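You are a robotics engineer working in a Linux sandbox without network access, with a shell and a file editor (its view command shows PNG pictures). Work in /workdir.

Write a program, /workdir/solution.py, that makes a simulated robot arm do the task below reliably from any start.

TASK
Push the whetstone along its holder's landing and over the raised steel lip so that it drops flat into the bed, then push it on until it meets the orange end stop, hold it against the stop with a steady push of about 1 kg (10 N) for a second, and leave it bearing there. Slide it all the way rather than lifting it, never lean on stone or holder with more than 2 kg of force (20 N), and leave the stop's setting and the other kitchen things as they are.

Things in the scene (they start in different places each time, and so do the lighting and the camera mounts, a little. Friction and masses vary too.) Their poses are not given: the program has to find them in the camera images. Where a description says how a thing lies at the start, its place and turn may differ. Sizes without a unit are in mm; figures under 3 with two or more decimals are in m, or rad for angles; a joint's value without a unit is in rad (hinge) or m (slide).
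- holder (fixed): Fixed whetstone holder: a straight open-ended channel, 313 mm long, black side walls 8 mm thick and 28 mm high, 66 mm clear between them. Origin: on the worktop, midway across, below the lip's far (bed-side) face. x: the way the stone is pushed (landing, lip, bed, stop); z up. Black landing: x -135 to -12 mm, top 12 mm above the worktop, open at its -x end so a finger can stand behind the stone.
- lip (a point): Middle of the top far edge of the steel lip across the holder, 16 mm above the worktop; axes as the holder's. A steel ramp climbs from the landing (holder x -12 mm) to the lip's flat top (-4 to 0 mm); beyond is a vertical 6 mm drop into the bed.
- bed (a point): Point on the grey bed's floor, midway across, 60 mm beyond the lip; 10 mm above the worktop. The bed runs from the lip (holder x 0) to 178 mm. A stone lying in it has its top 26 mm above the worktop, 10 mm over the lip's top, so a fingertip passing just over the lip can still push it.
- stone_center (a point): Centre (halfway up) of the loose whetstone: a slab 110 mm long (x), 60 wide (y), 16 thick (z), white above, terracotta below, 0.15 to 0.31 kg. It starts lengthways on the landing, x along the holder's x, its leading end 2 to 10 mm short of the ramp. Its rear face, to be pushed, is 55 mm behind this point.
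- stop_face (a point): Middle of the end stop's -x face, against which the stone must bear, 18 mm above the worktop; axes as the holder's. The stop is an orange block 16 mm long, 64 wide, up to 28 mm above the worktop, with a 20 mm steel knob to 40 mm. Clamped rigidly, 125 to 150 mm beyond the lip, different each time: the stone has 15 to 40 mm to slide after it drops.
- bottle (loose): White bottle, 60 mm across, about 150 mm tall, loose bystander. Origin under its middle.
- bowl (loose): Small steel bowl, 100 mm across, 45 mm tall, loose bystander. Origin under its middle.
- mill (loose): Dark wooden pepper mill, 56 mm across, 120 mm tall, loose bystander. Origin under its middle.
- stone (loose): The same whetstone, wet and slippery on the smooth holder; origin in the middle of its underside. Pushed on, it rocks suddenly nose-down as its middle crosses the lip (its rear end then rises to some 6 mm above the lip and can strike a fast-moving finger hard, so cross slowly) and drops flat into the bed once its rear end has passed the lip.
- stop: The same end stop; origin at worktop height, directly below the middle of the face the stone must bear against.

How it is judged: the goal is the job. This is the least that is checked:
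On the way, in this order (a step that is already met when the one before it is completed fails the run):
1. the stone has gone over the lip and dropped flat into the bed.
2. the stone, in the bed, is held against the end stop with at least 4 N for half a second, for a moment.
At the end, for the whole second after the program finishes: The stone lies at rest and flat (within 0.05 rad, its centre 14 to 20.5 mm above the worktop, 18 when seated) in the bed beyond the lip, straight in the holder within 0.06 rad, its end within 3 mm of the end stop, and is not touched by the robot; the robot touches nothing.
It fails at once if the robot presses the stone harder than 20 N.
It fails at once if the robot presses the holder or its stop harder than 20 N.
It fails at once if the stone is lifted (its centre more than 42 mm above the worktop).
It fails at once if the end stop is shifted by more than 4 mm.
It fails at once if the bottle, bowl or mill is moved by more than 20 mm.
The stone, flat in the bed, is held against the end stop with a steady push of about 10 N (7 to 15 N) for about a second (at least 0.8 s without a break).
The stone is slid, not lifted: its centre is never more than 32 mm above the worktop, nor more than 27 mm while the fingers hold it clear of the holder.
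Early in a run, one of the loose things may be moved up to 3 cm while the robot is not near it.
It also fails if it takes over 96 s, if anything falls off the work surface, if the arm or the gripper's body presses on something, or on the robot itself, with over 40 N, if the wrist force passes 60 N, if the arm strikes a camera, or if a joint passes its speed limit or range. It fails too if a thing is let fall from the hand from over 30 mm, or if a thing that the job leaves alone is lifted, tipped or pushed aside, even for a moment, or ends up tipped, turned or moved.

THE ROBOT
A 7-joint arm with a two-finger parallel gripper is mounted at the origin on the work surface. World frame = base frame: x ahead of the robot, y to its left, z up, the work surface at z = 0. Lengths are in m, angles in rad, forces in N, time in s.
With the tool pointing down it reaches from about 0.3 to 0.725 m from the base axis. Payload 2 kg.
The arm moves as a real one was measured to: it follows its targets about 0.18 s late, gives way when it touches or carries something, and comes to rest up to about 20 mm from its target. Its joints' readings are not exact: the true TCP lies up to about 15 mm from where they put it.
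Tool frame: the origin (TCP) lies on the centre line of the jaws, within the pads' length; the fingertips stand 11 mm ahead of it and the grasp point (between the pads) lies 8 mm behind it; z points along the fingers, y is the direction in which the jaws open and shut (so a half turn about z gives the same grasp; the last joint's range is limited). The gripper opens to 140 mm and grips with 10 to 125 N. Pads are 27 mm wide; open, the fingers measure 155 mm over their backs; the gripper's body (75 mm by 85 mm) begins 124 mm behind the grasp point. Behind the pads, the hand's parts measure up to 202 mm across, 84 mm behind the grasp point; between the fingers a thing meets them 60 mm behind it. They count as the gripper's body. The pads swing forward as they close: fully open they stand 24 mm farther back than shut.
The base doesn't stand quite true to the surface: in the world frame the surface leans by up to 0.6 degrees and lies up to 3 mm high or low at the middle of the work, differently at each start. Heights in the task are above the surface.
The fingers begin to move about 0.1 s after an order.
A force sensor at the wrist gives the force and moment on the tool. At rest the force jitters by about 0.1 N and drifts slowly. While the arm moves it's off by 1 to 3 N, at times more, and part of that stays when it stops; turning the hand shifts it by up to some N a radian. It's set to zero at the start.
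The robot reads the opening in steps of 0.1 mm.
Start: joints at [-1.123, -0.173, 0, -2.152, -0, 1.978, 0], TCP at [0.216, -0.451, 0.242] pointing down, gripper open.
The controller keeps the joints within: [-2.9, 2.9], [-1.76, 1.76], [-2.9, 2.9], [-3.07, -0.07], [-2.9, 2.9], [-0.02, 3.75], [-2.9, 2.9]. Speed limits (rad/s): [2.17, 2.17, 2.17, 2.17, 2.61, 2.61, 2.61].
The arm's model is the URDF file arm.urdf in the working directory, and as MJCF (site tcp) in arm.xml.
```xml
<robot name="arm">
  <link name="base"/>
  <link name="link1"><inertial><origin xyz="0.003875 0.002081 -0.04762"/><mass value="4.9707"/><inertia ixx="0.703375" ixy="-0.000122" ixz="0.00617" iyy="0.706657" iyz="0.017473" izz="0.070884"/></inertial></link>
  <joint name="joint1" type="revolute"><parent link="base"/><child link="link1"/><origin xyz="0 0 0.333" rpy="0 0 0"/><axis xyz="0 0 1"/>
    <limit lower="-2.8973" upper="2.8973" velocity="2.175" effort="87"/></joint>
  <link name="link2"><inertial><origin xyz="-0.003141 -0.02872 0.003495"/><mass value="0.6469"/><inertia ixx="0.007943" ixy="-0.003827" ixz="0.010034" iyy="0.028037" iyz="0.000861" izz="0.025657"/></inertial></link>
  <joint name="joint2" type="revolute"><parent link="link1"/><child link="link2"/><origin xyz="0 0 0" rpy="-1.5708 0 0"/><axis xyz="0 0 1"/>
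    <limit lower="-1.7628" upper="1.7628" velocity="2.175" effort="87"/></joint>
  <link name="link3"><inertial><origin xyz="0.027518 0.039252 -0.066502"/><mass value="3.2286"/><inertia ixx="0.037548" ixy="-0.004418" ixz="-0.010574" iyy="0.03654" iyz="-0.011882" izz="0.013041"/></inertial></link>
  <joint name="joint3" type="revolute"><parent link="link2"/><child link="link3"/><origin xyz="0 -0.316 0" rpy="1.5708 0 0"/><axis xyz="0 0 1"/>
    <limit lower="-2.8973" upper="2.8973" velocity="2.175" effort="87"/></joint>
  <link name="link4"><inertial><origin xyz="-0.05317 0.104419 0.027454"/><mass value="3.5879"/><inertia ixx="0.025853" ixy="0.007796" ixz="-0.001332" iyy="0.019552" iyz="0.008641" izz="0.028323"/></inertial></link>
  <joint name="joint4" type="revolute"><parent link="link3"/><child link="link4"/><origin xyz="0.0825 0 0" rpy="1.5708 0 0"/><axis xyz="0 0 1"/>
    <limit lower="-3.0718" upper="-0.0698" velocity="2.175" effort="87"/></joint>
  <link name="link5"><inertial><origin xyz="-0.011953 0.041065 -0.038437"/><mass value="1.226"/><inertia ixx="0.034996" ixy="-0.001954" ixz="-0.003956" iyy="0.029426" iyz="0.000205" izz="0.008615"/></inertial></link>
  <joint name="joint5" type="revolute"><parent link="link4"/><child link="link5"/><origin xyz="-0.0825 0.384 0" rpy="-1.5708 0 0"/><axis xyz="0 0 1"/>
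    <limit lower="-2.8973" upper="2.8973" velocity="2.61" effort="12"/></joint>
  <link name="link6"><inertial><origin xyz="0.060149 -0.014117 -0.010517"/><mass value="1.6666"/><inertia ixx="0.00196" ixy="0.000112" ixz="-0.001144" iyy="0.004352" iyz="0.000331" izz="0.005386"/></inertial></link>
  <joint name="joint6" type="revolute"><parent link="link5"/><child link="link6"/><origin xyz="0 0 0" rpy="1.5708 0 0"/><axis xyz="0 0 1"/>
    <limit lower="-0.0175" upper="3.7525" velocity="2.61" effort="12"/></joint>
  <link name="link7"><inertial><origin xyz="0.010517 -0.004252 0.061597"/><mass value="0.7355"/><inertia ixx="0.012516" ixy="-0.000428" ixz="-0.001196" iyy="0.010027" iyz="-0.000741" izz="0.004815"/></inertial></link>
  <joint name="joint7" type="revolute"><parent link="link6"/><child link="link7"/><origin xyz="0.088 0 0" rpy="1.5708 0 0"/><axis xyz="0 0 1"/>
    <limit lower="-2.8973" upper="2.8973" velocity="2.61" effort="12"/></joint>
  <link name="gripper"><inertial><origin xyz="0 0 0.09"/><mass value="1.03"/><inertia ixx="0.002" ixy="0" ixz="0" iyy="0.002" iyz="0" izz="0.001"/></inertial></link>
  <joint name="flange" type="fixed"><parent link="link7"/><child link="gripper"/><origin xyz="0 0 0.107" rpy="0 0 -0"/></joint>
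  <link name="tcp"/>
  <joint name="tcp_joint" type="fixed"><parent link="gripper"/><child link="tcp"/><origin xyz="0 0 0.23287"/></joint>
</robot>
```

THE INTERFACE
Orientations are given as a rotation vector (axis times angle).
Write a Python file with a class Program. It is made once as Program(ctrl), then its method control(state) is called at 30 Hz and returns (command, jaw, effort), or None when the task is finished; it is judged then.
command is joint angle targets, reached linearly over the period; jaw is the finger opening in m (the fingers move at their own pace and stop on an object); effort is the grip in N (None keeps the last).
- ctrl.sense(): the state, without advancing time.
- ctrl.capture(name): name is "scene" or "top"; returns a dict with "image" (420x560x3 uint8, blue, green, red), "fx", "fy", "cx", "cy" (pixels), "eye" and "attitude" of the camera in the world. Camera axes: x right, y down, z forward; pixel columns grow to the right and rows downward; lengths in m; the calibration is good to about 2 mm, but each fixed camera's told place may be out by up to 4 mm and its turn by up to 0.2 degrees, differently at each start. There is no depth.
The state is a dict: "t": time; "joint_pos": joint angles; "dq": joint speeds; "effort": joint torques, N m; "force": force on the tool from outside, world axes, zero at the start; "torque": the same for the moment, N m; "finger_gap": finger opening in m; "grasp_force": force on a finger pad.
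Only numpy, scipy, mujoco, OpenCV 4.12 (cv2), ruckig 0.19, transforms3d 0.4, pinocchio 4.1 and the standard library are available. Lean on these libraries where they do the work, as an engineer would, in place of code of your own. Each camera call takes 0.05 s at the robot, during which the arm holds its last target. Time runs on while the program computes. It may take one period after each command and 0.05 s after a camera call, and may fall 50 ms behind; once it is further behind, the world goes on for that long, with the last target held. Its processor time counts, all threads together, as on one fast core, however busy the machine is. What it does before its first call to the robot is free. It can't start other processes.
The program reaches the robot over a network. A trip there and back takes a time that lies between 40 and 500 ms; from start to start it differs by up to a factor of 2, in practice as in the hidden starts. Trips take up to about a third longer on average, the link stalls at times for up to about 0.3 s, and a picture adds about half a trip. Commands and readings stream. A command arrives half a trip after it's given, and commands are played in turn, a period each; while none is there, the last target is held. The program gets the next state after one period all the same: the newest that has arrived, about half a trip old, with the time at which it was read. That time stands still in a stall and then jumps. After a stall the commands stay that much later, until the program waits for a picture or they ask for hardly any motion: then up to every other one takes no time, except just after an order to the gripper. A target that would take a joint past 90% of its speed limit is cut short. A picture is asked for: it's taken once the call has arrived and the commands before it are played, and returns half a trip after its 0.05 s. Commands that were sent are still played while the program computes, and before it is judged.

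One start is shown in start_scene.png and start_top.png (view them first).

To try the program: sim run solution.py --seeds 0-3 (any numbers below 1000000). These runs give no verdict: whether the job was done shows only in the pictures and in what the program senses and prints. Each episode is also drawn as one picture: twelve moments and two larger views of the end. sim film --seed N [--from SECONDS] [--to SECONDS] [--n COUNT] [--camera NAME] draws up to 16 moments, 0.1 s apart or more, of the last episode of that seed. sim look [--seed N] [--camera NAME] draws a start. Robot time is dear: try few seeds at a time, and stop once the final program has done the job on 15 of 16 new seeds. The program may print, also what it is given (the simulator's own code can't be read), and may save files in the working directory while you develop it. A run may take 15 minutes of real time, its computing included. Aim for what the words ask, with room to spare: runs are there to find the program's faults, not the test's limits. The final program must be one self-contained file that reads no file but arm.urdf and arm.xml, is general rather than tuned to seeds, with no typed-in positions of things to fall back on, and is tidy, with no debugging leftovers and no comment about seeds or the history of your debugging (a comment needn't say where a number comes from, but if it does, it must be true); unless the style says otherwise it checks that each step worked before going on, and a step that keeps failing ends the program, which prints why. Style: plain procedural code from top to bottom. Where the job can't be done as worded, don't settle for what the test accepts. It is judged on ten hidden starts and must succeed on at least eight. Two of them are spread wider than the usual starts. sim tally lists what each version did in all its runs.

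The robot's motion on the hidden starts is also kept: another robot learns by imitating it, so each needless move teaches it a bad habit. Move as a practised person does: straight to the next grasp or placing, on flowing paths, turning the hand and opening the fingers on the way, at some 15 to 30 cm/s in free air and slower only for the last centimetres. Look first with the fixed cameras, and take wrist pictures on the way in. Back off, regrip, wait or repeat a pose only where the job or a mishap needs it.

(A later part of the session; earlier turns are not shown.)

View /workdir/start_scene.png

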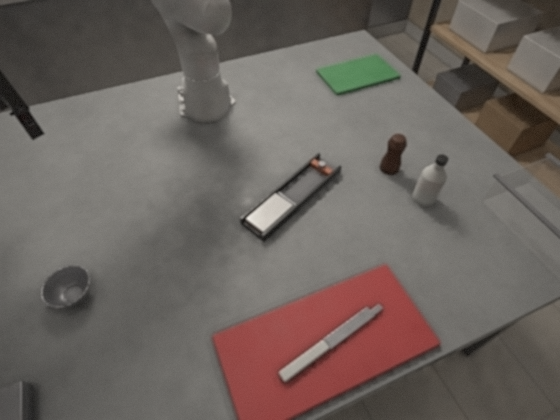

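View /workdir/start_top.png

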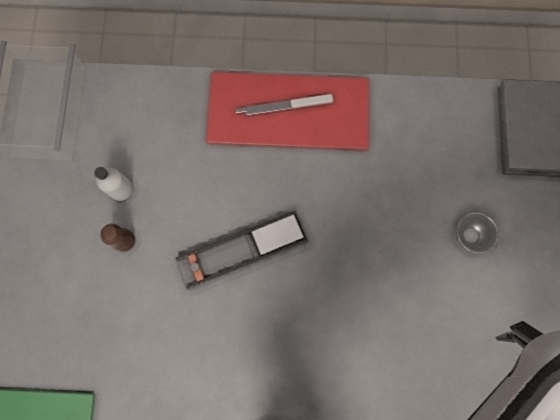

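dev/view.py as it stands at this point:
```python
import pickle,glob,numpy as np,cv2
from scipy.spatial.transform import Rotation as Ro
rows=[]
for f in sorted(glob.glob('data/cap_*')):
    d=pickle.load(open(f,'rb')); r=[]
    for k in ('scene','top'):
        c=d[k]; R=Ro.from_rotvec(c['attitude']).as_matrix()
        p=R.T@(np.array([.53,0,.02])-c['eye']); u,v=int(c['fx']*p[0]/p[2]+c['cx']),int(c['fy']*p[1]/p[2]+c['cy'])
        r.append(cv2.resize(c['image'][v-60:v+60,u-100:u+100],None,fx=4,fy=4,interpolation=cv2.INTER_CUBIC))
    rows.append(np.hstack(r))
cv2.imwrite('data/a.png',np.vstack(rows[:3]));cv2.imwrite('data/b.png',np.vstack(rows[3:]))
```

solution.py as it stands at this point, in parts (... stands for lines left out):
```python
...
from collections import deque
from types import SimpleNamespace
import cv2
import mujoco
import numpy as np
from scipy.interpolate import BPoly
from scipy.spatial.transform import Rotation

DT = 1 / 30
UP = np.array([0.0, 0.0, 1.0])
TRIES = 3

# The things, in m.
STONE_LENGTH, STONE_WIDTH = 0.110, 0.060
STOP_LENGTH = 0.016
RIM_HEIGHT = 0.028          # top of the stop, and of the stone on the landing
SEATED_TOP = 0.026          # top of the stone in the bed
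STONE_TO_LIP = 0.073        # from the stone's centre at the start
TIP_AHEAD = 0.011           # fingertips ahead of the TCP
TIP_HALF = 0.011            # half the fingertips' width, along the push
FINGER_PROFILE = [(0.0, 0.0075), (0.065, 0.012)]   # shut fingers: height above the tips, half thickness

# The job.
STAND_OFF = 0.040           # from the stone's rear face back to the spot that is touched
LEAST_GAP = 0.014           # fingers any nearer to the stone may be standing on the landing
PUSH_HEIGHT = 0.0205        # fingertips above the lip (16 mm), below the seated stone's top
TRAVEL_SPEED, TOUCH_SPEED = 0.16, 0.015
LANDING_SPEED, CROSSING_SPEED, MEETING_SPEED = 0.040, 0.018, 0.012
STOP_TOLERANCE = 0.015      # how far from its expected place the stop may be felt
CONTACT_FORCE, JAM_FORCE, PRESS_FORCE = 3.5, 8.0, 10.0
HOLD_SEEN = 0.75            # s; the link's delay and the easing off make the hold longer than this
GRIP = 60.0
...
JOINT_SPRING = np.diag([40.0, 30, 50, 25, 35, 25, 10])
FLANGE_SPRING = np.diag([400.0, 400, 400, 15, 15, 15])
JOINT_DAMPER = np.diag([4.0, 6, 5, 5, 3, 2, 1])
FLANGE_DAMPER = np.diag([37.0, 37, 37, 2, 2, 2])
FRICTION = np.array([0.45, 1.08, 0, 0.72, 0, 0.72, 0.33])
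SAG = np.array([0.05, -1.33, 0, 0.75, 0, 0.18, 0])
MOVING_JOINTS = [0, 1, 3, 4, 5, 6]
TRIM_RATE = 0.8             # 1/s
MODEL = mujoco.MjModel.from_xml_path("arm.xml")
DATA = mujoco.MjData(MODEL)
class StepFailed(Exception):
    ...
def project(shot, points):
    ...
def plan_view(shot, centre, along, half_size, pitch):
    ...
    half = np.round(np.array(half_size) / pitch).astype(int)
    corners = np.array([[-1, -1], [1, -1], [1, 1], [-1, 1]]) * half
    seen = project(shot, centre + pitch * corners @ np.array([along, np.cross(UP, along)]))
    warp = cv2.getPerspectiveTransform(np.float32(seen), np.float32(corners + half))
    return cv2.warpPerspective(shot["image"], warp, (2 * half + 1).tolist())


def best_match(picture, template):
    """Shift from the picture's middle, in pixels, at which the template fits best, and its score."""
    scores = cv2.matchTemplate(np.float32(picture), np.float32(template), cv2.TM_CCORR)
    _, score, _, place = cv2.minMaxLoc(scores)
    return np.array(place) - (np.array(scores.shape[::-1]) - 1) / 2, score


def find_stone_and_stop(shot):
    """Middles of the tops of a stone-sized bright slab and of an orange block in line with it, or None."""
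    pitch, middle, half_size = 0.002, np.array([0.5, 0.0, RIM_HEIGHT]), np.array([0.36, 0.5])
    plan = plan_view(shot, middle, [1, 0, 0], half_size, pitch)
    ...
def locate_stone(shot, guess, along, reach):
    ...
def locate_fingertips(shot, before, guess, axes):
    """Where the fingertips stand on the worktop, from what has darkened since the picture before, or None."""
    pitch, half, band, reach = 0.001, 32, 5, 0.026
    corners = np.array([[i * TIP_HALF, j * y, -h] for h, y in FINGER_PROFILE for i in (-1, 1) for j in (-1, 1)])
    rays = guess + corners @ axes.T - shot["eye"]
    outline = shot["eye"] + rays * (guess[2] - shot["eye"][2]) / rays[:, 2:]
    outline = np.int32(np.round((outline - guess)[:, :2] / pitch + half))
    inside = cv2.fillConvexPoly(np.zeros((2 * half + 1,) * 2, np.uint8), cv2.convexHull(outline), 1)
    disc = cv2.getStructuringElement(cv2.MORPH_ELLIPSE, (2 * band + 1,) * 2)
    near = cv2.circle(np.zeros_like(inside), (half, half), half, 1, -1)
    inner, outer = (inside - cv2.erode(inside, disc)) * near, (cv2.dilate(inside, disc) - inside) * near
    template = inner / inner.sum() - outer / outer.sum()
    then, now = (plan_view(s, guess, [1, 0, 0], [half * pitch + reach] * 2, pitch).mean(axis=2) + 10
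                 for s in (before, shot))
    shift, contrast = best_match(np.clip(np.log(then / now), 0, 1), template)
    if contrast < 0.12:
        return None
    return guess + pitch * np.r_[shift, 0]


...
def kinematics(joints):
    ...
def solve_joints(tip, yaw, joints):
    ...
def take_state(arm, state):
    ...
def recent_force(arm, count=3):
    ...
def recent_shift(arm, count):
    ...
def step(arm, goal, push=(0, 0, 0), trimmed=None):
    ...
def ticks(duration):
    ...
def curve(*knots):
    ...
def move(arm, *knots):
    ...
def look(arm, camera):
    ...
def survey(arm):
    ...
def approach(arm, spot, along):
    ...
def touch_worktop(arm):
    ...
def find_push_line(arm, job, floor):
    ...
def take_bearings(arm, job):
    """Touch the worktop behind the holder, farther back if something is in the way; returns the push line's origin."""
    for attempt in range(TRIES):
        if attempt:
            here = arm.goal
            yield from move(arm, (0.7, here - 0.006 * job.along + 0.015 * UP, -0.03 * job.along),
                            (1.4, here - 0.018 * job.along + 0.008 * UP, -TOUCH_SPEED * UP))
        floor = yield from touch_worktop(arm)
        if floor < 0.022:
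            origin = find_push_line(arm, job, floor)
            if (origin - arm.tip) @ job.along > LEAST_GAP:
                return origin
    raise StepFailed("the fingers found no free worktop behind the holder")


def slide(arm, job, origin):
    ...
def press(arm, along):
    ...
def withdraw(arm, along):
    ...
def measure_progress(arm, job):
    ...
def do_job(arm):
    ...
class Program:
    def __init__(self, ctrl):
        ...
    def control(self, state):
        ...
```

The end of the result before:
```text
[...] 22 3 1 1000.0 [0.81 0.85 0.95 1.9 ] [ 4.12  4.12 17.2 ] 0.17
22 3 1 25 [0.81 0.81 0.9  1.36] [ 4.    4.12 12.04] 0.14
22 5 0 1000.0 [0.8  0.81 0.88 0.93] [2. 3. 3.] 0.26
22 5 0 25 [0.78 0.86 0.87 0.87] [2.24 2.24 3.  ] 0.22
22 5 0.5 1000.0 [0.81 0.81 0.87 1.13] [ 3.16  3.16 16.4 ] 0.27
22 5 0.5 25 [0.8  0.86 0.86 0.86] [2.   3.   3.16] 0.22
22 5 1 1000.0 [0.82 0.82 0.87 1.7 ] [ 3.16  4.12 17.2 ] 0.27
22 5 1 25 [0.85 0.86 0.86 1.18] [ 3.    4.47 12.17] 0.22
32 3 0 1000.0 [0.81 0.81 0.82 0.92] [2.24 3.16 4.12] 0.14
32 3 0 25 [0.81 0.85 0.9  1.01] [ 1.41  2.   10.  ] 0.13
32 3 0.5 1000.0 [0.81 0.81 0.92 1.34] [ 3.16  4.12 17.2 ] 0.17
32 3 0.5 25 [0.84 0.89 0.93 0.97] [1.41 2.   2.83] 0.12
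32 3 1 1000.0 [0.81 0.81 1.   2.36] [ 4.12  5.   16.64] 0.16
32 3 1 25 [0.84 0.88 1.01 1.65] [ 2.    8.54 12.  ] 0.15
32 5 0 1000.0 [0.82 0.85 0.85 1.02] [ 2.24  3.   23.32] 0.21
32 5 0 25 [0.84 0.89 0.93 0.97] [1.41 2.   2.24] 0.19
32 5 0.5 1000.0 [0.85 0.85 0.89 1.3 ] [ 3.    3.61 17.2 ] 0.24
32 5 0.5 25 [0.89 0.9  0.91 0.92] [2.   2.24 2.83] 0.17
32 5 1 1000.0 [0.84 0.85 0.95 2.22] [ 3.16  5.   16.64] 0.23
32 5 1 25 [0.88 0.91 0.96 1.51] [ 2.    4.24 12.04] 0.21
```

```bash
cd /workdir; python - <<'E'
s=open('solution.py').read()
def rep(a,b):
    global s
    assert s.count(a)==1,a
    s=s.replace(a,b)
rep('''def best_match(picture, template):
    """Shift from the picture's middle, in pixels, at which the template fits best, and its score."""
    scores = cv2.matchTemplate(np.float32(picture), np.float32(template), cv2.TM_CCORR)
    _, score, _, place = cv2.minMaxLoc(scores)
    return np.array(place) - (np.array(scores.shape[::-1]) - 1) / 2, score
''','''def best_match(picture, template, spread=np.inf):
    """Shift from the picture's middle, in pixels, at which the template fits best, and its score.

    Shifts that are large against spread count for less.
    """
    scores = cv2.matchTemplate(np.float32(picture), np.float32(template), cv2.TM_CCORR)
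    shifts = np.argwhere(np.ones_like(scores)) - (np.array(scores.shape) - 1) / 2
    best = np.argmax(scores.ravel() * np.exp(-0.5 * (np.linalg.norm(shifts, axis=1) / spread) ** 2))
    return shifts[best, ::-1], scores.flat[best]
''')
rep("pitch, half, band, reach = 0.001, 32, 5, 0.026\n","pitch, reach = 0.001, 0.026\n    half, band = 22, 5      # pixels: radius of the template, width of its rims inside and outside the outline\n")
rep("0, 1), template)\n","0, 1), template, spread=reach / pitch)\n")
rep("STAND_OFF = 0.040 ","STAND_OFF = 0.044 ")
rep("# fingers any nearer to the stone may be standing on the landing","# fingers any nearer to the stone may be over the landing")
rep('''    """Touch the worktop behind the holder, farther back if something is in the way; returns the push line's origin."""''',
'''    """Touch the worktop behind the holder, farther back if need be; returns the push line's origin."""''')
rep('''        if floor < 0.022:
            origin = find_push_line(arm, job, floor)
            if (origin - arm.tip) @ job.along > LEAST_GAP:
                return origin
''','''        on_stone = floor > RIM_HEIGHT - 0.006
        if on_stone:
            continue
        origin = find_push_line(arm, job, floor)
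        on_landing = floor > LANDING_HEIGHT - 0.003 and (origin - arm.tip) @ job.along < LEAST_GAP
        if not on_landing:
            return origin
''')
rep("RIM_HEIGHT = 0.028 ","LANDING_HEIGHT = 0.012\nRIM_HEIGHT = 0.028 ")
rep("# The things, in m.","# The things and the fingers, in m.")
open('solution.py','w').write(s)
E
cat solution.py; sim run solution.py --seeds 1000-1007
```

```text
"""Slide a whetstone over its holder's lip into the bed and press it against the end stop.

The shut fingers are the pusher. They touch the worktop behind the holder once: that gives
the height they need to pass over the lip, and a picture taken there gives their true place.
"""
from collections import deque
from types import SimpleNamespace

import cv2
import mujoco
import numpy as np
from scipy.interpolate import BPoly
from scipy.spatial.transform import Rotation

DT = 1 / 30
UP = np.array([0.0, 0.0, 1.0])
TRIES = 3

# The things and the fingers, in m.
STONE_LENGTH, STONE_WIDTH = 0.110, 0.060
STOP_LENGTH = 0.016
LANDING_HEIGHT = 0.012
RIM_HEIGHT = 0.028          # top of the stop, and of the stone on the landing
SEATED_TOP = 0.026          # top of the stone in the bed
STONE_TO_LIP = 0.073        # from the stone's centre at the start
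TIP_AHEAD = 0.011           # fingertips ahead of the TCP
TIP_HALF = 0.011            # half the fingertips' width, along the push
FINGER_PROFILE = [(0.0, 0.0075), (0.065, 0.012)]   # shut fingers: height above the tips, half thickness

# The job.
STAND_OFF = 0.044           # from the stone's rear face back to the spot that is touched
LEAST_GAP = 0.014           # fingers any nearer to the stone may be over the landing
PUSH_HEIGHT = 0.0205        # fingertips above the lip (16 mm), below the seated stone's top
TRAVEL_SPEED, TOUCH_SPEED = 0.16, 0.015
LANDING_SPEED, CROSSING_SPEED, MEETING_SPEED = 0.040, 0.018, 0.012
STOP_TOLERANCE = 0.015      # how far from its expected place the stop may be felt
CONTACT_FORCE, JAM_FORCE, PRESS_FORCE = 3.5, 8.0, 10.0
HOLD_SEEN = 0.75            # s; the link's delay and the easing off make the hold longer than this
GRIP = 60.0

# The arm's servo: springs and dampers at the joints and at the flange, and the joints' friction.
JOINT_SPRING = np.diag([40.0, 30, 50, 25, 35, 25, 10])
FLANGE_SPRING = np.diag([400.0, 400, 400, 15, 15, 15])
JOINT_DAMPER = np.diag([4.0, 6, 5, 5, 3, 2, 1])
FLANGE_DAMPER = np.diag([37.0, 37, 37, 2, 2, 2])
FRICTION = np.array([0.45, 1.08, 0, 0.72, 0, 0.72, 0.33])
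SAG = np.array([0.05, -1.33, 0, 0.75, 0, 0.18, 0])
MOVING_JOINTS = [0, 1, 3, 4, 5, 6]
TRIM_RATE = 0.8             # 1/s

MODEL = mujoco.MjModel.from_xml_path("arm.xml")
DATA = mujoco.MjData(MODEL)


class StepFailed(Exception):
    """A step of the job did not work."""


# ---------------------------------------------------------------- pictures

def project(shot, points):
    """Pixels at which world points appear."""
    local = (points - shot["eye"]) @ Rotation.from_rotvec(shot["attitude"]).as_matrix()
    return local[..., :2] / local[..., 2:] * [shot["fx"], shot["fy"]] + [shot["cx"], shot["cy"]]


def plan_view(shot, centre, along, half_size, pitch):
    """The picture as it falls on the level plane through centre; columns run along, rows to its left."""
    half = np.round(np.array(half_size) / pitch).astype(int)
    corners = np.array([[-1, -1], [1, -1], [1, 1], [-1, 1]]) * half
    seen = project(shot, centre + pitch * corners @ np.array([along, np.cross(UP, along)]))
    warp = cv2.getPerspectiveTransform(np.float32(seen), np.float32(corners + half))
    return cv2.warpPerspective(shot["image"], warp, (2 * half + 1).tolist())


def best_match(picture, template, spread=np.inf):
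    """Shift from the picture's middle, in pixels, at which the template fits best, and its score.

    Shifts that are large against spread count for less.
    """
    scores = cv2.matchTemplate(np.float32(picture), np.float32(template), cv2.TM_CCORR)
    shifts = np.argwhere(np.ones_like(scores)) - (np.array(scores.shape) - 1) / 2
    best = np.argmax(scores.ravel() * np.exp(-0.5 * (np.linalg.norm(shifts, axis=1) / spread) ** 2))
    return shifts[best, ::-1], scores.flat[best]


def find_stone_and_stop(shot):
    """Middles of the tops of a stone-sized bright slab and of an orange block in line with it, or None."""
    pitch, middle, half_size = 0.002, np.array([0.5, 0.0, RIM_HEIGHT]), np.array([0.36, 0.5])
    plan = plan_view(shot, middle, [1, 0, 0], half_size, pitch)
    corner = middle[:2] - half_size
    blue, green, red = cv2.split(np.float32(plan))
    orange = (red > 1.13 * green) & (green > 1.05 * blue) & (red > blue + 30)
    orange = corner + pitch * np.argwhere(orange)[:, ::-1]
    white = cv2.GaussianBlur(plan.min(axis=2), (0, 0), 0.7)
    found, least_misfit = None, 0.02
    for level in range(60, 250, 10):
        for outline in cv2.findContours(np.uint8(white > level), cv2.RETR_LIST, cv2.CHAIN_APPROX_SIMPLE)[0]:
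            area = cv2.contourArea(outline) * pitch ** 2
            if not 0.75 < area / (STONE_LENGTH * STONE_WIDTH) < 1.25:
                continue
            centre, sides, angle = cv2.minAreaRect(outline)
            length, width = max(sides) * pitch, min(sides) * pitch
            misfit = abs(length - STONE_LENGTH) + abs(width - STONE_WIDTH) + width - area / length
            if misfit > least_misfit:
                continue
            stone = corner + pitch * np.array(centre)
            angle = np.radians(angle + 90 * (sides[1] > sides[0]))
            for heading in (angle, angle + np.pi):
                axes = Rotation.from_euler("z", heading).as_matrix()[:2, :2]
                spots = (orange - stone) @ axes
                spots = spots[(np.abs(spots - [0.22, 0]) < [0.055, 0.05]).all(axis=1)]
                if len(spots) * pitch ** 2 > 3e-4:
                    stop = stone + axes @ np.percentile(spots, [4, 96], axis=0).mean(axis=0)
                    found, least_misfit = (np.r_[stone, RIM_HEIGHT], np.r_[stop, RIM_HEIGHT]), misfit
    return found


def locate_stone(shot, guess, along, reach):
    """Middle of the stone's top, sought within reach of guess, or None if its edges don't stand out."""
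    pitch, band = 0.001, 5
    inner = np.array([STONE_LENGTH, STONE_WIDTH]) / 2
    columns, rows = np.round(2 * inner / pitch).astype(int) + 1
    top = np.pad(np.ones((rows, columns)), band)
    core = np.pad(np.ones((rows - 2 * band, columns - 2 * band)), 2 * band)
    template = (top - core) / (top - core).sum() - (1 - top) / (1 - top).sum()
    plan = plan_view(shot, guess, along, inner + band * pitch + reach, pitch)
    shift, contrast = best_match(np.log(plan.min(axis=2) + 10.0), template)
    if contrast < 0.2:
        return None
    return guess + pitch * shift @ np.array([along, np.cross(UP, along)])


def locate_fingertips(shot, before, guess, axes):
    """Where the fingertips stand on the worktop, from what has darkened since the picture before, or None."""
    pitch, reach = 0.001, 0.026
    half, band = 22, 5      # pixels: radius of the template, width of its rims inside and outside the outline
    corners = np.array([[i * TIP_HALF, j * y, -h] for h, y in FINGER_PROFILE for i in (-1, 1) for j in (-1, 1)])
    rays = guess + corners @ axes.T - shot["eye"]
    outline = shot["eye"] + rays * (guess[2] - shot["eye"][2]) / rays[:, 2:]
    outline = np.int32(np.round((outline - guess)[:, :2] / pitch + half))
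    inside = cv2.fillConvexPoly(np.zeros((2 * half + 1,) * 2, np.uint8), cv2.convexHull(outline), 1)
    disc = cv2.getStructuringElement(cv2.MORPH_ELLIPSE, (2 * band + 1,) * 2)
    near = cv2.circle(np.zeros_like(inside), (half, half), half, 1, -1)
    inner, outer = (inside - cv2.erode(inside, disc)) * near, (cv2.dilate(inside, disc) - inside) * near
    template = inner / inner.sum() - outer / outer.sum()
    then, now = (plan_view(s, guess, [1, 0, 0], [half * pitch + reach] * 2, pitch).mean(axis=2) + 10
                 for s in (before, shot))
    shift, contrast = best_match(np.clip(np.log(then / now), 0, 1), template, spread=reach / pitch)
    if contrast < 0.12:
        return None
    return guess + pitch * np.r_[shift, 0]


# ---------------------------------------------------------------- the arm

def kinematics(joints):
    """Fingertip place, tool axes, and the Jacobians of the fingertips and of the flange."""
    DATA.qpos[:] = joints
    mujoco.mj_kinematics(MODEL, DATA)
    mujoco.mj_comPos(MODEL, DATA)
    axes = DATA.site("tcp").xmat.reshape(3, 3).copy()
    tip = DATA.site("tcp").xpos + TIP_AHEAD * axes[:, 2]
    at_tip, at_flange = np.zeros((2, 6, 7))
    mujoco.mj_jac(MODEL, DATA, at_tip[:3], at_tip[3:], tip, MODEL.body("gripper").id)
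    mujoco.mj_jacBody(MODEL, DATA, at_flange[:3], at_flange[3:], MODEL.body("gripper").id)
    return tip, axes, at_tip, at_flange


def solve_joints(tip, yaw, joints):
    """Joint angles, close to the given ones, that put the fingertips at tip pointing down."""
    wanted = Rotation.from_euler("xz", [np.pi, yaw]).as_matrix()
    joints = joints.copy()
    for _ in range(2):
        place, axes, jacobian, _ = kinematics(joints)
        error = np.r_[tip - place, Rotation.from_matrix(wanted @ axes.T).as_rotvec()]
        joints[MOVING_JOINTS] += np.linalg.solve(jacobian[:, MOVING_JOINTS], error)
    return joints


def take_state(arm, state):
    """Note the newest readings."""
    arm.time, arm.force = state["t"], np.array(state["force"])
    arm.gap = state["finger_gap"]
    arm.tip, arm.axes, _, _ = kinematics(state["joint_pos"])
    arm.history.append((arm.time, arm.tip, arm.force))


def recent_force(arm, count=3):
    """Median of the last few force readings."""
    return np.median([force for _, _, force in arm.history[-count:]], axis=0)


def recent_shift(arm, count):
    """How far the fingertips have moved over the last few readings."""
    return arm.tip - arm.history[-1 - count][1]


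def step(arm, goal, push=(0, 0, 0), trimmed=None):
    """One period: aim the fingertips at goal and have them exert push.

    The arm is soft, so its target is set beyond the wanted angles by what the servo needs
    against friction, damping, sag and the push. In the directions that the matrix trimmed
    picks out, the remaining distance from the path is integrated away.
    """
    joints = solve_joints(goal, arm.yaw, arm.joints)
    speed = (joints - arm.joints) / DT
    arm.joints, arm.goal = joints, np.array(goal)
    arm.trail.append(arm.goal)
    if trimmed is not None:
        misses = np.array(arm.trail) - arm.tip
        miss = misses[np.argmin(np.linalg.norm(misses, axis=1))]
        arm.trim = np.clip(arm.trim + TRIM_RATE * DT * trimmed @ miss, -0.012, 0.012)
    arm.sliding += np.minimum(np.abs(speed) / 0.01, 0.3) * (np.sign(speed) - arm.sliding)
    arm.sag += 0.05 * (SAG - arm.sag)
    _, _, at_tip, at_flange = kinematics(joints)
    spring = JOINT_SPRING + at_flange.T @ FLANGE_SPRING @ at_flange
    damper = JOINT_DAMPER + at_flange.T @ FLANGE_DAMPER @ at_flange
    torque = FRICTION * arm.sliding + arm.sag + damper @ speed + at_tip[:3].T @ push
    target = joints + np.linalg.solve(spring, torque)
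    target[MOVING_JOINTS] += np.linalg.solve(at_tip[:, MOVING_JOINTS], np.r_[arm.trim, 0, 0, 0])
    take_state(arm, (yield target, 0.0, GRIP))


def ticks(duration):
    """Times of the periods that fill duration."""
    count = int(np.ceil(duration / DT))
    return np.arange(1, count + 1) * duration / count


def curve(*knots):
    """Smooth curve in time through (time, place, velocity) knots; it stays at its ends outside them."""
    times = [time for time, _, _ in knots]
    spline = BPoly.from_derivatives(times, [[place, velocity, 0 * place] for _, place, velocity in knots])
    return lambda time: spline(np.clip(time, times[0], times[-1]))


def move(arm, *knots):
    """Go from rest through (time, place, velocity) knots."""
    for goal in curve((0, arm.goal, np.zeros(3)), *knots)(ticks(knots[-1][0])):
        yield from step(arm, goal)


def look(arm, camera):
    """Take a picture and bring the readings up to date."""
    shot = arm.ctrl.capture(camera)
    take_state(arm, arm.ctrl.sense())
    return shot


# ---------------------------------------------------------------- the steps of the job

def survey(arm):
    """Find the stone, the stop and the line between them, all as the scene camera places them."""
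    for _ in range(TRIES):
        top, scene = look(arm, "top"), look(arm, "scene")
        found = find_stone_and_stop(top) or find_stone_and_stop(scene)
        if found is None:
            continue
        span = np.linalg.norm(found[1] - found[0])
        along = (found[1] - found[0]) / span
        stone = locate_stone(scene, found[0], along, 0.022)
        if stone is not None:
            return SimpleNamespace(picture=scene, stone=stone, along=along,
                                   travel=span - (STOP_LENGTH + STONE_LENGTH) / 2)
    raise StepFailed("the stone and the end stop were not found in the pictures")


def approach(arm, spot, along):
    """Swing over the kitchen things and come down towards spot, turning the pads' edges to the stone."""
    start, start_yaw = arm.goal, arm.yaw
    turn = (np.arctan2(along[1], along[0]) - start_yaw + np.pi / 2) % np.pi - np.pi / 2
    last_joint = arm.joints[6] + np.arctan2(spot[1], spot[0]) - arm.joints[0] - turn
    if abs(last_joint) > 2.4:
        turn += np.copysign(np.pi, last_joint)
    across = max(np.linalg.norm((spot - start)[:2]) / TRAVEL_SPEED, 1.5)
    duration = across + 0.8
    share = curve((0, 0.0, 0.0), (across, 1.0, 0.0))
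    height = curve((0.45 * across, start[2], 0.0), (duration, 0.022, -TOUCH_SPEED))
    for time in ticks(duration):
        arm.yaw = start_yaw + share(time) * turn
        yield from step(arm, np.r_[(start + share(time) * (spot - start))[:2], height(time)])


def touch_worktop(arm):
    """Sink until the fingertips come to rest; returns that height in the arm's own readings."""
    free = recent_force(arm, 15)
    while (recent_force(arm) - free)[2] < 2.5 or -recent_shift(arm, 3)[2] > TOUCH_SPEED * DT:
        if arm.goal[2] < -0.035:
            raise StepFailed("the fingers did not meet the worktop")
        yield from step(arm, arm.goal - TOUCH_SPEED * DT * UP)
    floor = arm.tip[2]
    if arm.gap > 0.004:
        raise StepFailed("the fingers did not shut")
    for height in np.linspace(arm.goal[2], floor - 0.002, 5):
        yield from step(arm, np.r_[arm.goal[:2], height])
    return floor


def find_push_line(arm, job, floor):
    """Fingertip place, in the arm's own readings, at pushing height against the stone's rear face."""
    for _ in range(TRIES):
        shot = look(arm, "scene")
        seen = locate_fingertips(shot, job.picture, arm.tip - floor * UP, arm.axes)
        if seen is not None:
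            behind = job.stone - (STONE_LENGTH / 2 + TIP_HALF) * job.along
            return np.r_[behind[:2], PUSH_HEIGHT] + arm.tip - seen
    raise StepFailed("the fingertips were not found in the picture")


def take_bearings(arm, job):
    """Touch the worktop behind the holder, farther back if need be; returns the push line's origin."""
    for attempt in range(TRIES):
        if attempt:
            here = arm.goal
            yield from move(arm, (0.7, here - 0.006 * job.along + 0.015 * UP, -0.03 * job.along),
                            (1.4, here - 0.018 * job.along + 0.008 * UP, -TOUCH_SPEED * UP))
        floor = yield from touch_worktop(arm)
        on_stone = floor > RIM_HEIGHT - 0.006
        if on_stone:
            continue
        origin = find_push_line(arm, job, floor)
        on_landing = floor > LANDING_HEIGHT - 0.003 and (origin - arm.tip) @ job.along < LEAST_GAP
        if not on_landing:
            return origin
    raise StepFailed("the fingers found no free worktop behind the holder")


def slide(arm, job, origin):
    """Push along the line through origin; returns "at stop", "blocked" or "missed"."""
    places = [STONE_TO_LIP - 0.035, STONE_TO_LIP - 0.015, job.travel - 0.015, job.travel - 0.006]
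    speeds = [LANDING_SPEED, CROSSING_SPEED, CROSSING_SPEED, MEETING_SPEED]
    sideways = np.eye(3) - np.outer(job.along, job.along)
    distance = (arm.goal - origin) @ job.along
    free = recent_force(arm, 10)
    while True:
        speed = np.interp(distance, places, speeds)
        distance += speed * DT
        yield from step(arm, origin + distance * job.along, trimmed=sideways)
        to_go = job.travel - (arm.tip - origin) @ job.along
        load = free - recent_force(arm, 5)
        stalled = recent_shift(arm, 6) @ job.along < 2 * speed * DT
        if to_go < STOP_TOLERANCE and stalled and load @ job.along > CONTACT_FORCE:
            return "at stop"
        if np.linalg.norm(load) > JAM_FORCE or distance > job.travel + 0.05:
            return "blocked"
        if to_go < -STOP_TOLERANCE:
            return "missed"


def press(arm, along):
    """Bear on the stone with PRESS_FORCE for about a second and ease off; returns whether it was held."""
    sliding_force = np.median([force for _, _, force in arm.history[-75:-30]], axis=0)
    push, since, held = 0.0, None, False
    for time in ticks(6.0):
        load = (sliding_force - recent_force(arm)) @ along
        since = (since or arm.time) if abs(load - PRESS_FORCE) < 2.5 else None
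        held = since is not None and arm.time - since > HOLD_SEEN
        if held or load > 16:
            break
        if time < 0.5:
            push += (PRESS_FORCE - CONTACT_FORCE) * DT / 0.5
        elif time > 1.0:
            push = min(push + 0.8 * DT * (PRESS_FORCE - load), 14.0)
        yield from step(arm, arm.goal, push * along)
    for share in np.linspace(1, 0, 10):
        yield from step(arm, arm.goal, share * push * along)
    return held


def withdraw(arm, along):
    """Come off the stone backwards, so as not to drag it up, then rise clear."""
    here = arm.goal + ((arm.tip - arm.goal) @ along) * along
    yield from move(arm, (0.7, here - 0.010 * along + 0.003 * UP, -0.03 * along + 0.02 * UP),
                    (1.7, here - 0.05 * along + 0.10 * UP, np.zeros(3)))


def measure_progress(arm, job):
    """How far the stone has come from its start, by the scene camera."""
    halfway = job.stone + job.travel / 2 * job.along + (SEATED_TOP - RIM_HEIGHT) * UP
    for _ in range(TRIES):
        stone = locate_stone(look(arm, "scene"), halfway, job.along, [job.travel / 2 + 0.03, 0.01])
        if stone is not None:
            return (stone - job.stone) @ job.along
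    raise StepFailed("the stone is no longer to be seen in the holder")


def do_job(arm):
    """The whole job, one command a period."""
    job = survey(arm)
    along = job.along
    yield from approach(arm, job.stone - (STONE_LENGTH / 2 + STAND_OFF) * along, along)
    origin = yield from take_bearings(arm, job)
    entry = origin + ((arm.goal - origin) @ along + 0.016) * along
    yield from move(arm, (1.0, entry, LANDING_SPEED * along))

    for attempt in range(1, TRIES + 1):
        outcome = yield from slide(arm, job, origin)
        held = outcome == "at stop" and (yield from press(arm, along))
        yield from withdraw(arm, along)
        progress = measure_progress(arm, job)
        at_stop = abs(job.travel - progress) < 0.007
        if held and at_stop:
            print("Done: the stone lies against the end stop.")
            return
        print(f"Push {attempt} failed: fingers {outcome}, force {'held' if held else 'not held'}, "
              f"stone {1000 * (job.travel - progress):.0f} mm short of the stop.")
        if attempt == TRIES:
            raise StepFailed("the stone could not be pressed against the end stop")

        # Fingers that slipped over the stone were too high; fingers that were held up short of it too low.
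        if outcome == "missed":
            origin = origin - 0.003 * UP
        elif not at_stop:
            origin = origin + 0.003 * UP
        entry = origin + (progress - 0.018) * along
        yield from move(arm, (1.1, entry + 0.03 * UP, -0.06 * UP),
                        (2.1, entry + 0.004 * along, CROSSING_SPEED * along))


class Program:
    def __init__(self, ctrl):
        state = ctrl.sense()
        self.arm = arm = SimpleNamespace(
            ctrl=ctrl, history=[], trail=deque(maxlen=40), joints=np.array(state["joint_pos"]),
            trim=np.zeros(3), sliding=np.zeros(7), sag=np.zeros(7))
        take_state(arm, state)
        arm.goal, arm.yaw = arm.tip, np.arctan2(arm.axes[1, 0], arm.axes[0, 0])
        self.commands, self.started = do_job(arm), False

    def control(self, state):
        try:
            command = self.commands.send(state if self.started else None)
        except StopIteration:
            return None
        except StepFailed as failure:
            print("Stopped:", failure)
            return None
        self.started = True
        return command
seed 1000: ran (20.79 s)
  peaks (forces smoothed over 0.04 s; joint_speed as a share of its limit): {'wrist_N': 11.63, 'joint_speed': 0.48}
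  printed:
    Done: the stone lies against the end stop.
seed 1001: ran (20.97 s)
  peaks (forces smoothed over 0.04 s; joint_speed as a share of its limit): {'wrist_N': 11.03, 'joint_speed': 0.26}
  printed:
    Done: the stone lies against the end stop.
seed 1002: ran (20.97 s)
  peaks (forces smoothed over 0.04 s; joint_speed as a share of its limit): {'wrist_N': 11.38, 'joint_speed': 0.43}
  printed:
    Done: the stone lies against the end stop.
seed 1003: ran (21.68 s)
  peaks (forces smoothed over 0.04 s; joint_speed as a share of its limit): {'wrist_N': 11.57, 'joint_speed': 0.36}
  printed:
    Done: the stone lies against the end stop.
seed 1004: ran (20.84 s)
  peaks (forces smoothed over 0.04 s; joint_speed as a share of its limit): {'wrist_N': 11.94, 'joint_speed': 0.41}
  printed:
    Done: the stone lies against the end stop.
seed 1005: ran (21.65 s)
  peaks (forces smoothed over 0.04 s; joint_speed as a share of its limit): {'wrist_N': 10.89, 'joint_speed': 0.32}
  printed:
    Done: the stone lies against the end stop.
seed 1006: ran (20.08 s)
  peaks (forces smoothed over 0.04 s; joint_speed as a share of its limit): {'wrist_N': 12.42, 'joint_speed': 0.54}
  printed:
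    Done: the stone lies against the end stop.
seed 1007: ran (21.22 s)
  peaks (forces smoothed over 0.04 s; joint_speed as a share of its limit): {'wrist_N': 11.52, 'joint_speed': 0.46}
  printed:
    Done: the stone lies against the end stop.
seed 1000 drawn, picture: /workdir/pics/film_34_1000.png
seed 1001 drawn, picture: /workdir/pics/film_34_1001.png
seed 1002 drawn, picture: /workdir/pics/film_34_1002.png
seed 1003 drawn, picture: /workdir/pics/film_34_1003.png
seed 1004 drawn, picture: /workdir/pics/film_34_1004.png
seed 1005 drawn, picture: /workdir/pics/film_34_1005.png
seed 1006 drawn, picture: /workdir/pics/film_34_1006.png
seed 1007 drawn, picture: /workdir/pics/film_34_1007.png
8 run
```

```bash
cd /workdir; sim run solution.py --seeds 1008-1015 | grep -v -e drawn -e printed; python - <<'E'
import glob,cv2,numpy as np
ims=[]
for s in range(1000,1016):
    im=cv2.imread(glob.glob('pics/film_*_%d.png'%s)[0]);h=im.shape[0]
    a=im[:225,:300];b=im[675:,600:];ims.append(np.hstack([cv2.resize(a,(200,150))[None][0].repeat(1,0)[:150],np.zeros((150,0,3),np.uint8)]));ims[-1]=b[90:370,60:520]
cv2.imwrite('data/b.png',np.vstack([np.hstack(ims[i:i+4]) for i in range(0,16,4)]))
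d=[]
for s in range(1000,1016):
    im=cv2.imread(glob.glob('pics/film_*_%d.png'%s)[0]);a=im[:225,:300];m=im[225:450,:300];b=im[450:675,900:]
    d.append(np.hstack([a,cv2.absdiff(a,b)]))
cv2.imwrite('data/a.png',np.vstack([np.hstack(d[i:i+3]+[d[0]*0]*(3-len(d[i:i+3]))) for i in range(0,16,3)]))
E
sim tally
```

View /workdir/data/b.png

View /workdir/data/a.png

```text
seed 1008: ran (22.01 s)
  peaks (forces smoothed over 0.04 s; joint_speed as a share of its limit): {'wrist_N': 12.21, 'joint_speed': 0.32}
    Done: the stone lies against the end stop.
seed 1009: ran (20.07 s)
  peaks (forces smoothed over 0.04 s; joint_speed as a share of its limit): {'wrist_N': 11.59, 'joint_speed': 0.48}
    Done: the stone lies against the end stop.
seed 1010: ran (21.07 s)
  peaks (forces smoothed over 0.04 s; joint_speed as a share of its limit): {'wrist_N': 11.94, 'joint_speed': 0.3}
    Done: the stone lies against the end stop.
seed 1011: ran (21.22 s)
  peaks (forces smoothed over 0.04 s; joint_speed as a share of its limit): {'wrist_N': 11.31, 'joint_speed': 0.56}
    Done: the stone lies against the end stop.
seed 1012: ran (22.64 s)
  peaks (forces smoothed over 0.04 s; joint_speed as a share of its limit): {'wrist_N': 11.82, 'joint_speed': 0.32}
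    Done: the stone lies against the end stop.
seed 1013: ran (22.95 s)
  peaks (forces smoothed over 0.04 s; joint_speed as a share of its limit): {'wrist_N': 10.77, 'joint_speed': 0.34}
    Done: the stone lies against the end stop.
seed 1014: ran (21.58 s)
  peaks (forces smoothed over 0.04 s; joint_speed as a share of its limit): {'wrist_N': 11.34, 'joint_speed': 0.28}
    Done: the stone lies against the end stop.
seed 1015: ran (22.07 s)
  peaks (forces smoothed over 0.04 s; joint_speed as a share of its limit): {'wrist_N': 11.43, 'joint_speed': 0.45}
    Done: the stone lies against the end stop.
8 run
version 1, dev/cap.py: 6 runs, on seeds 0-5; peak wrist force 0 N, highest fall 0 mm, largest shift of a thing to be left alone 0 mm
version 2, dev/ex1.py: 2 runs, on seeds 0-1; peak wrist force 10 N, highest fall 0 mm, largest shift of a thing to be left alone 0 mm
version 3, dev/logged.py: 2 runs, on seeds 0-1; peak wrist force 10 N, highest fall 0 mm, largest shift of a thing to be left alone 0 mm
version 4, dev/logged.py: 6 runs, on seeds 2-7; peak wrist force 13 N, highest fall 0 mm, largest shift of a thing to be left alone 0 mm
version 5, dev/logged.py: 3 runs, on seeds 8-10; peak wrist force 12 N, highest fall 0 mm, largest shift of a thing to be left alone 0 mm
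version 6, dev/low.py: 1 runs, on seeds 11; peak wrist force 12 N, highest fall 0 mm, largest shift of a thing to be left alone 0 mm
version 7, dev/high.py: 1 runs, on seeds 3; peak wrist force 11 N, highest fall 0 mm, largest shift of a thing to be left alone 0 mm
version 8, dev/logged.py: 4 runs, on seeds 114,127,182,205; peak wrist force 11 N, highest fall 0 mm, largest shift of a thing to be left alone 0 mm
version 9, dev/near.py: 1 runs, on seeds 1; peak wrist force 11 N, highest fall 0 mm, largest shift of a thing to be left alone 0 mm
version 10, solution.py as it stands: 16 runs, on seeds 1000-1015; peak wrist force 12 N, highest fall 0 mm, largest shift of a thing to be left alone 0 mm
```

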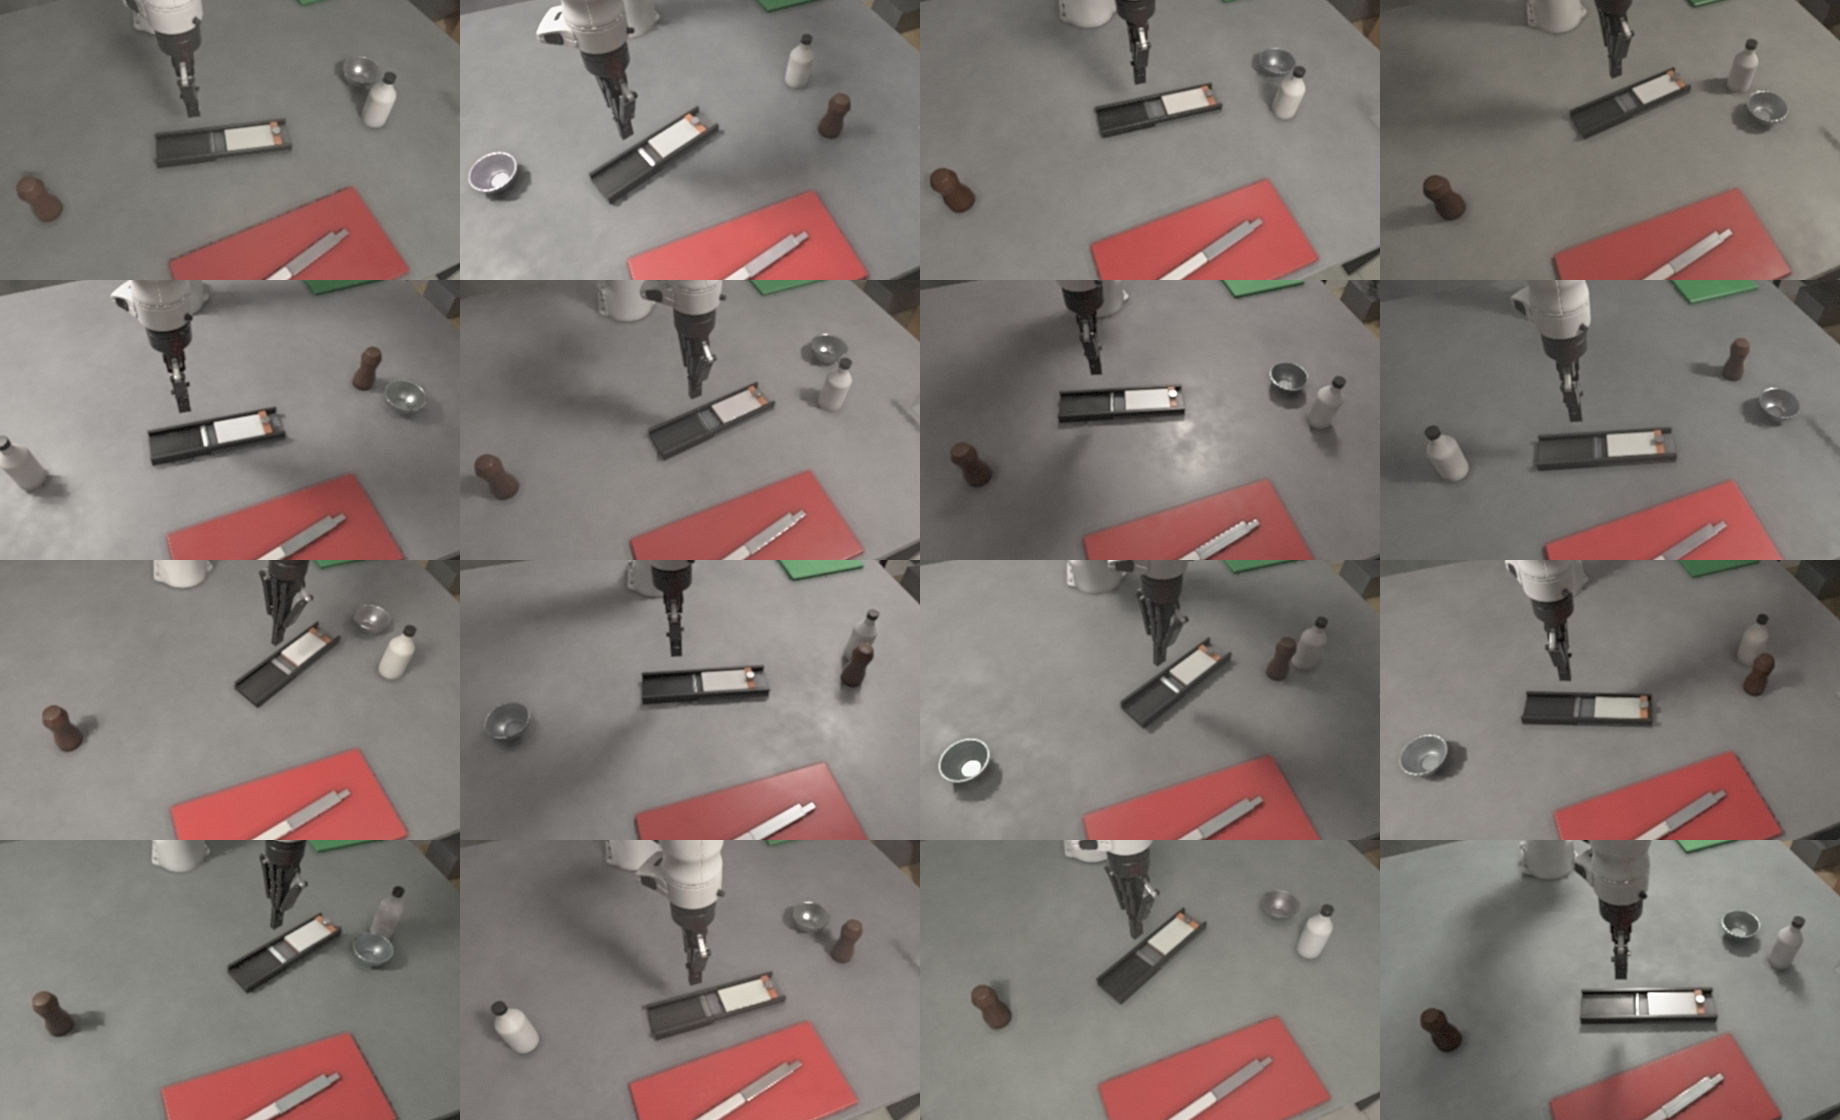

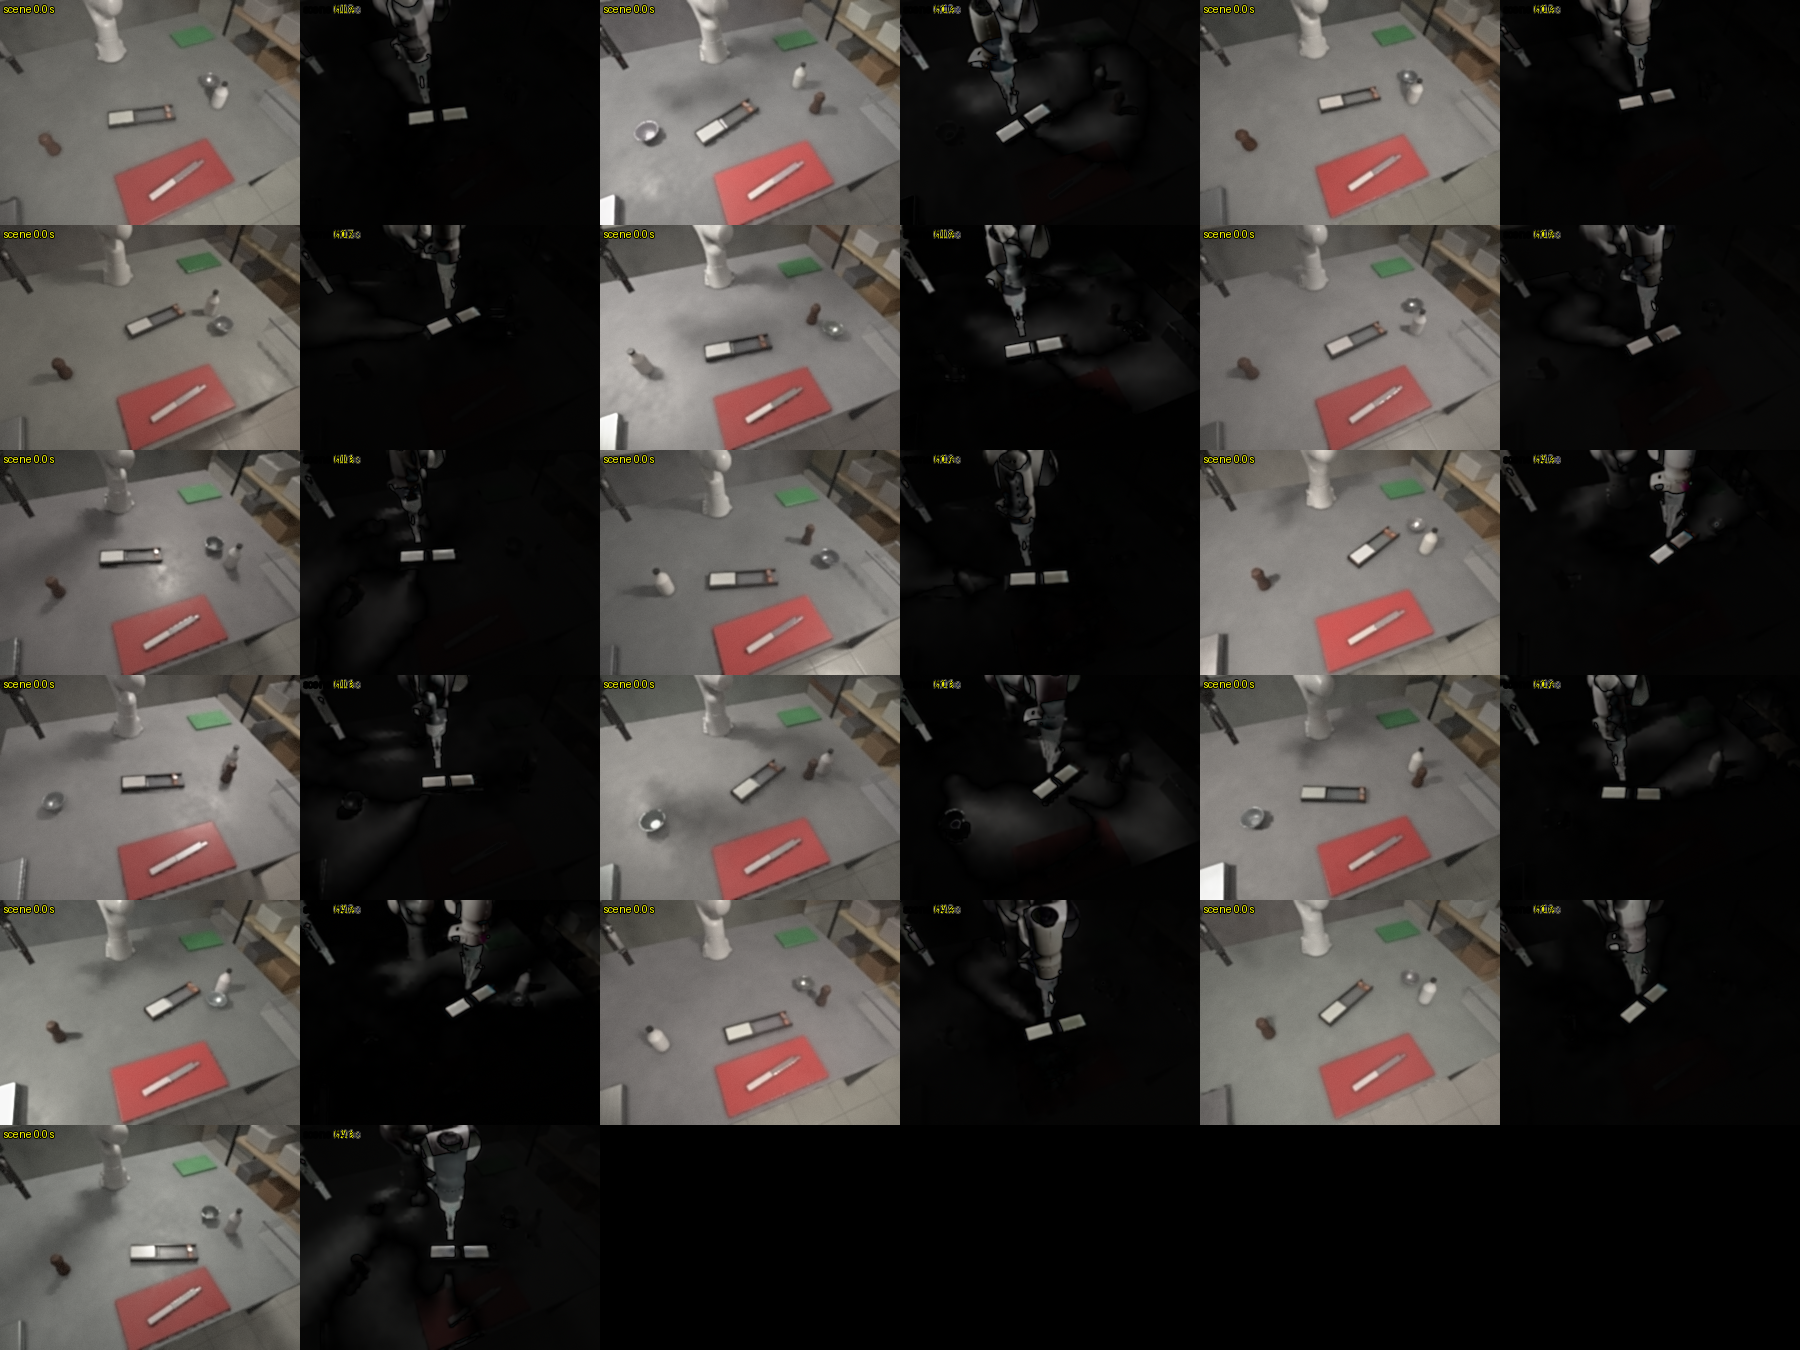

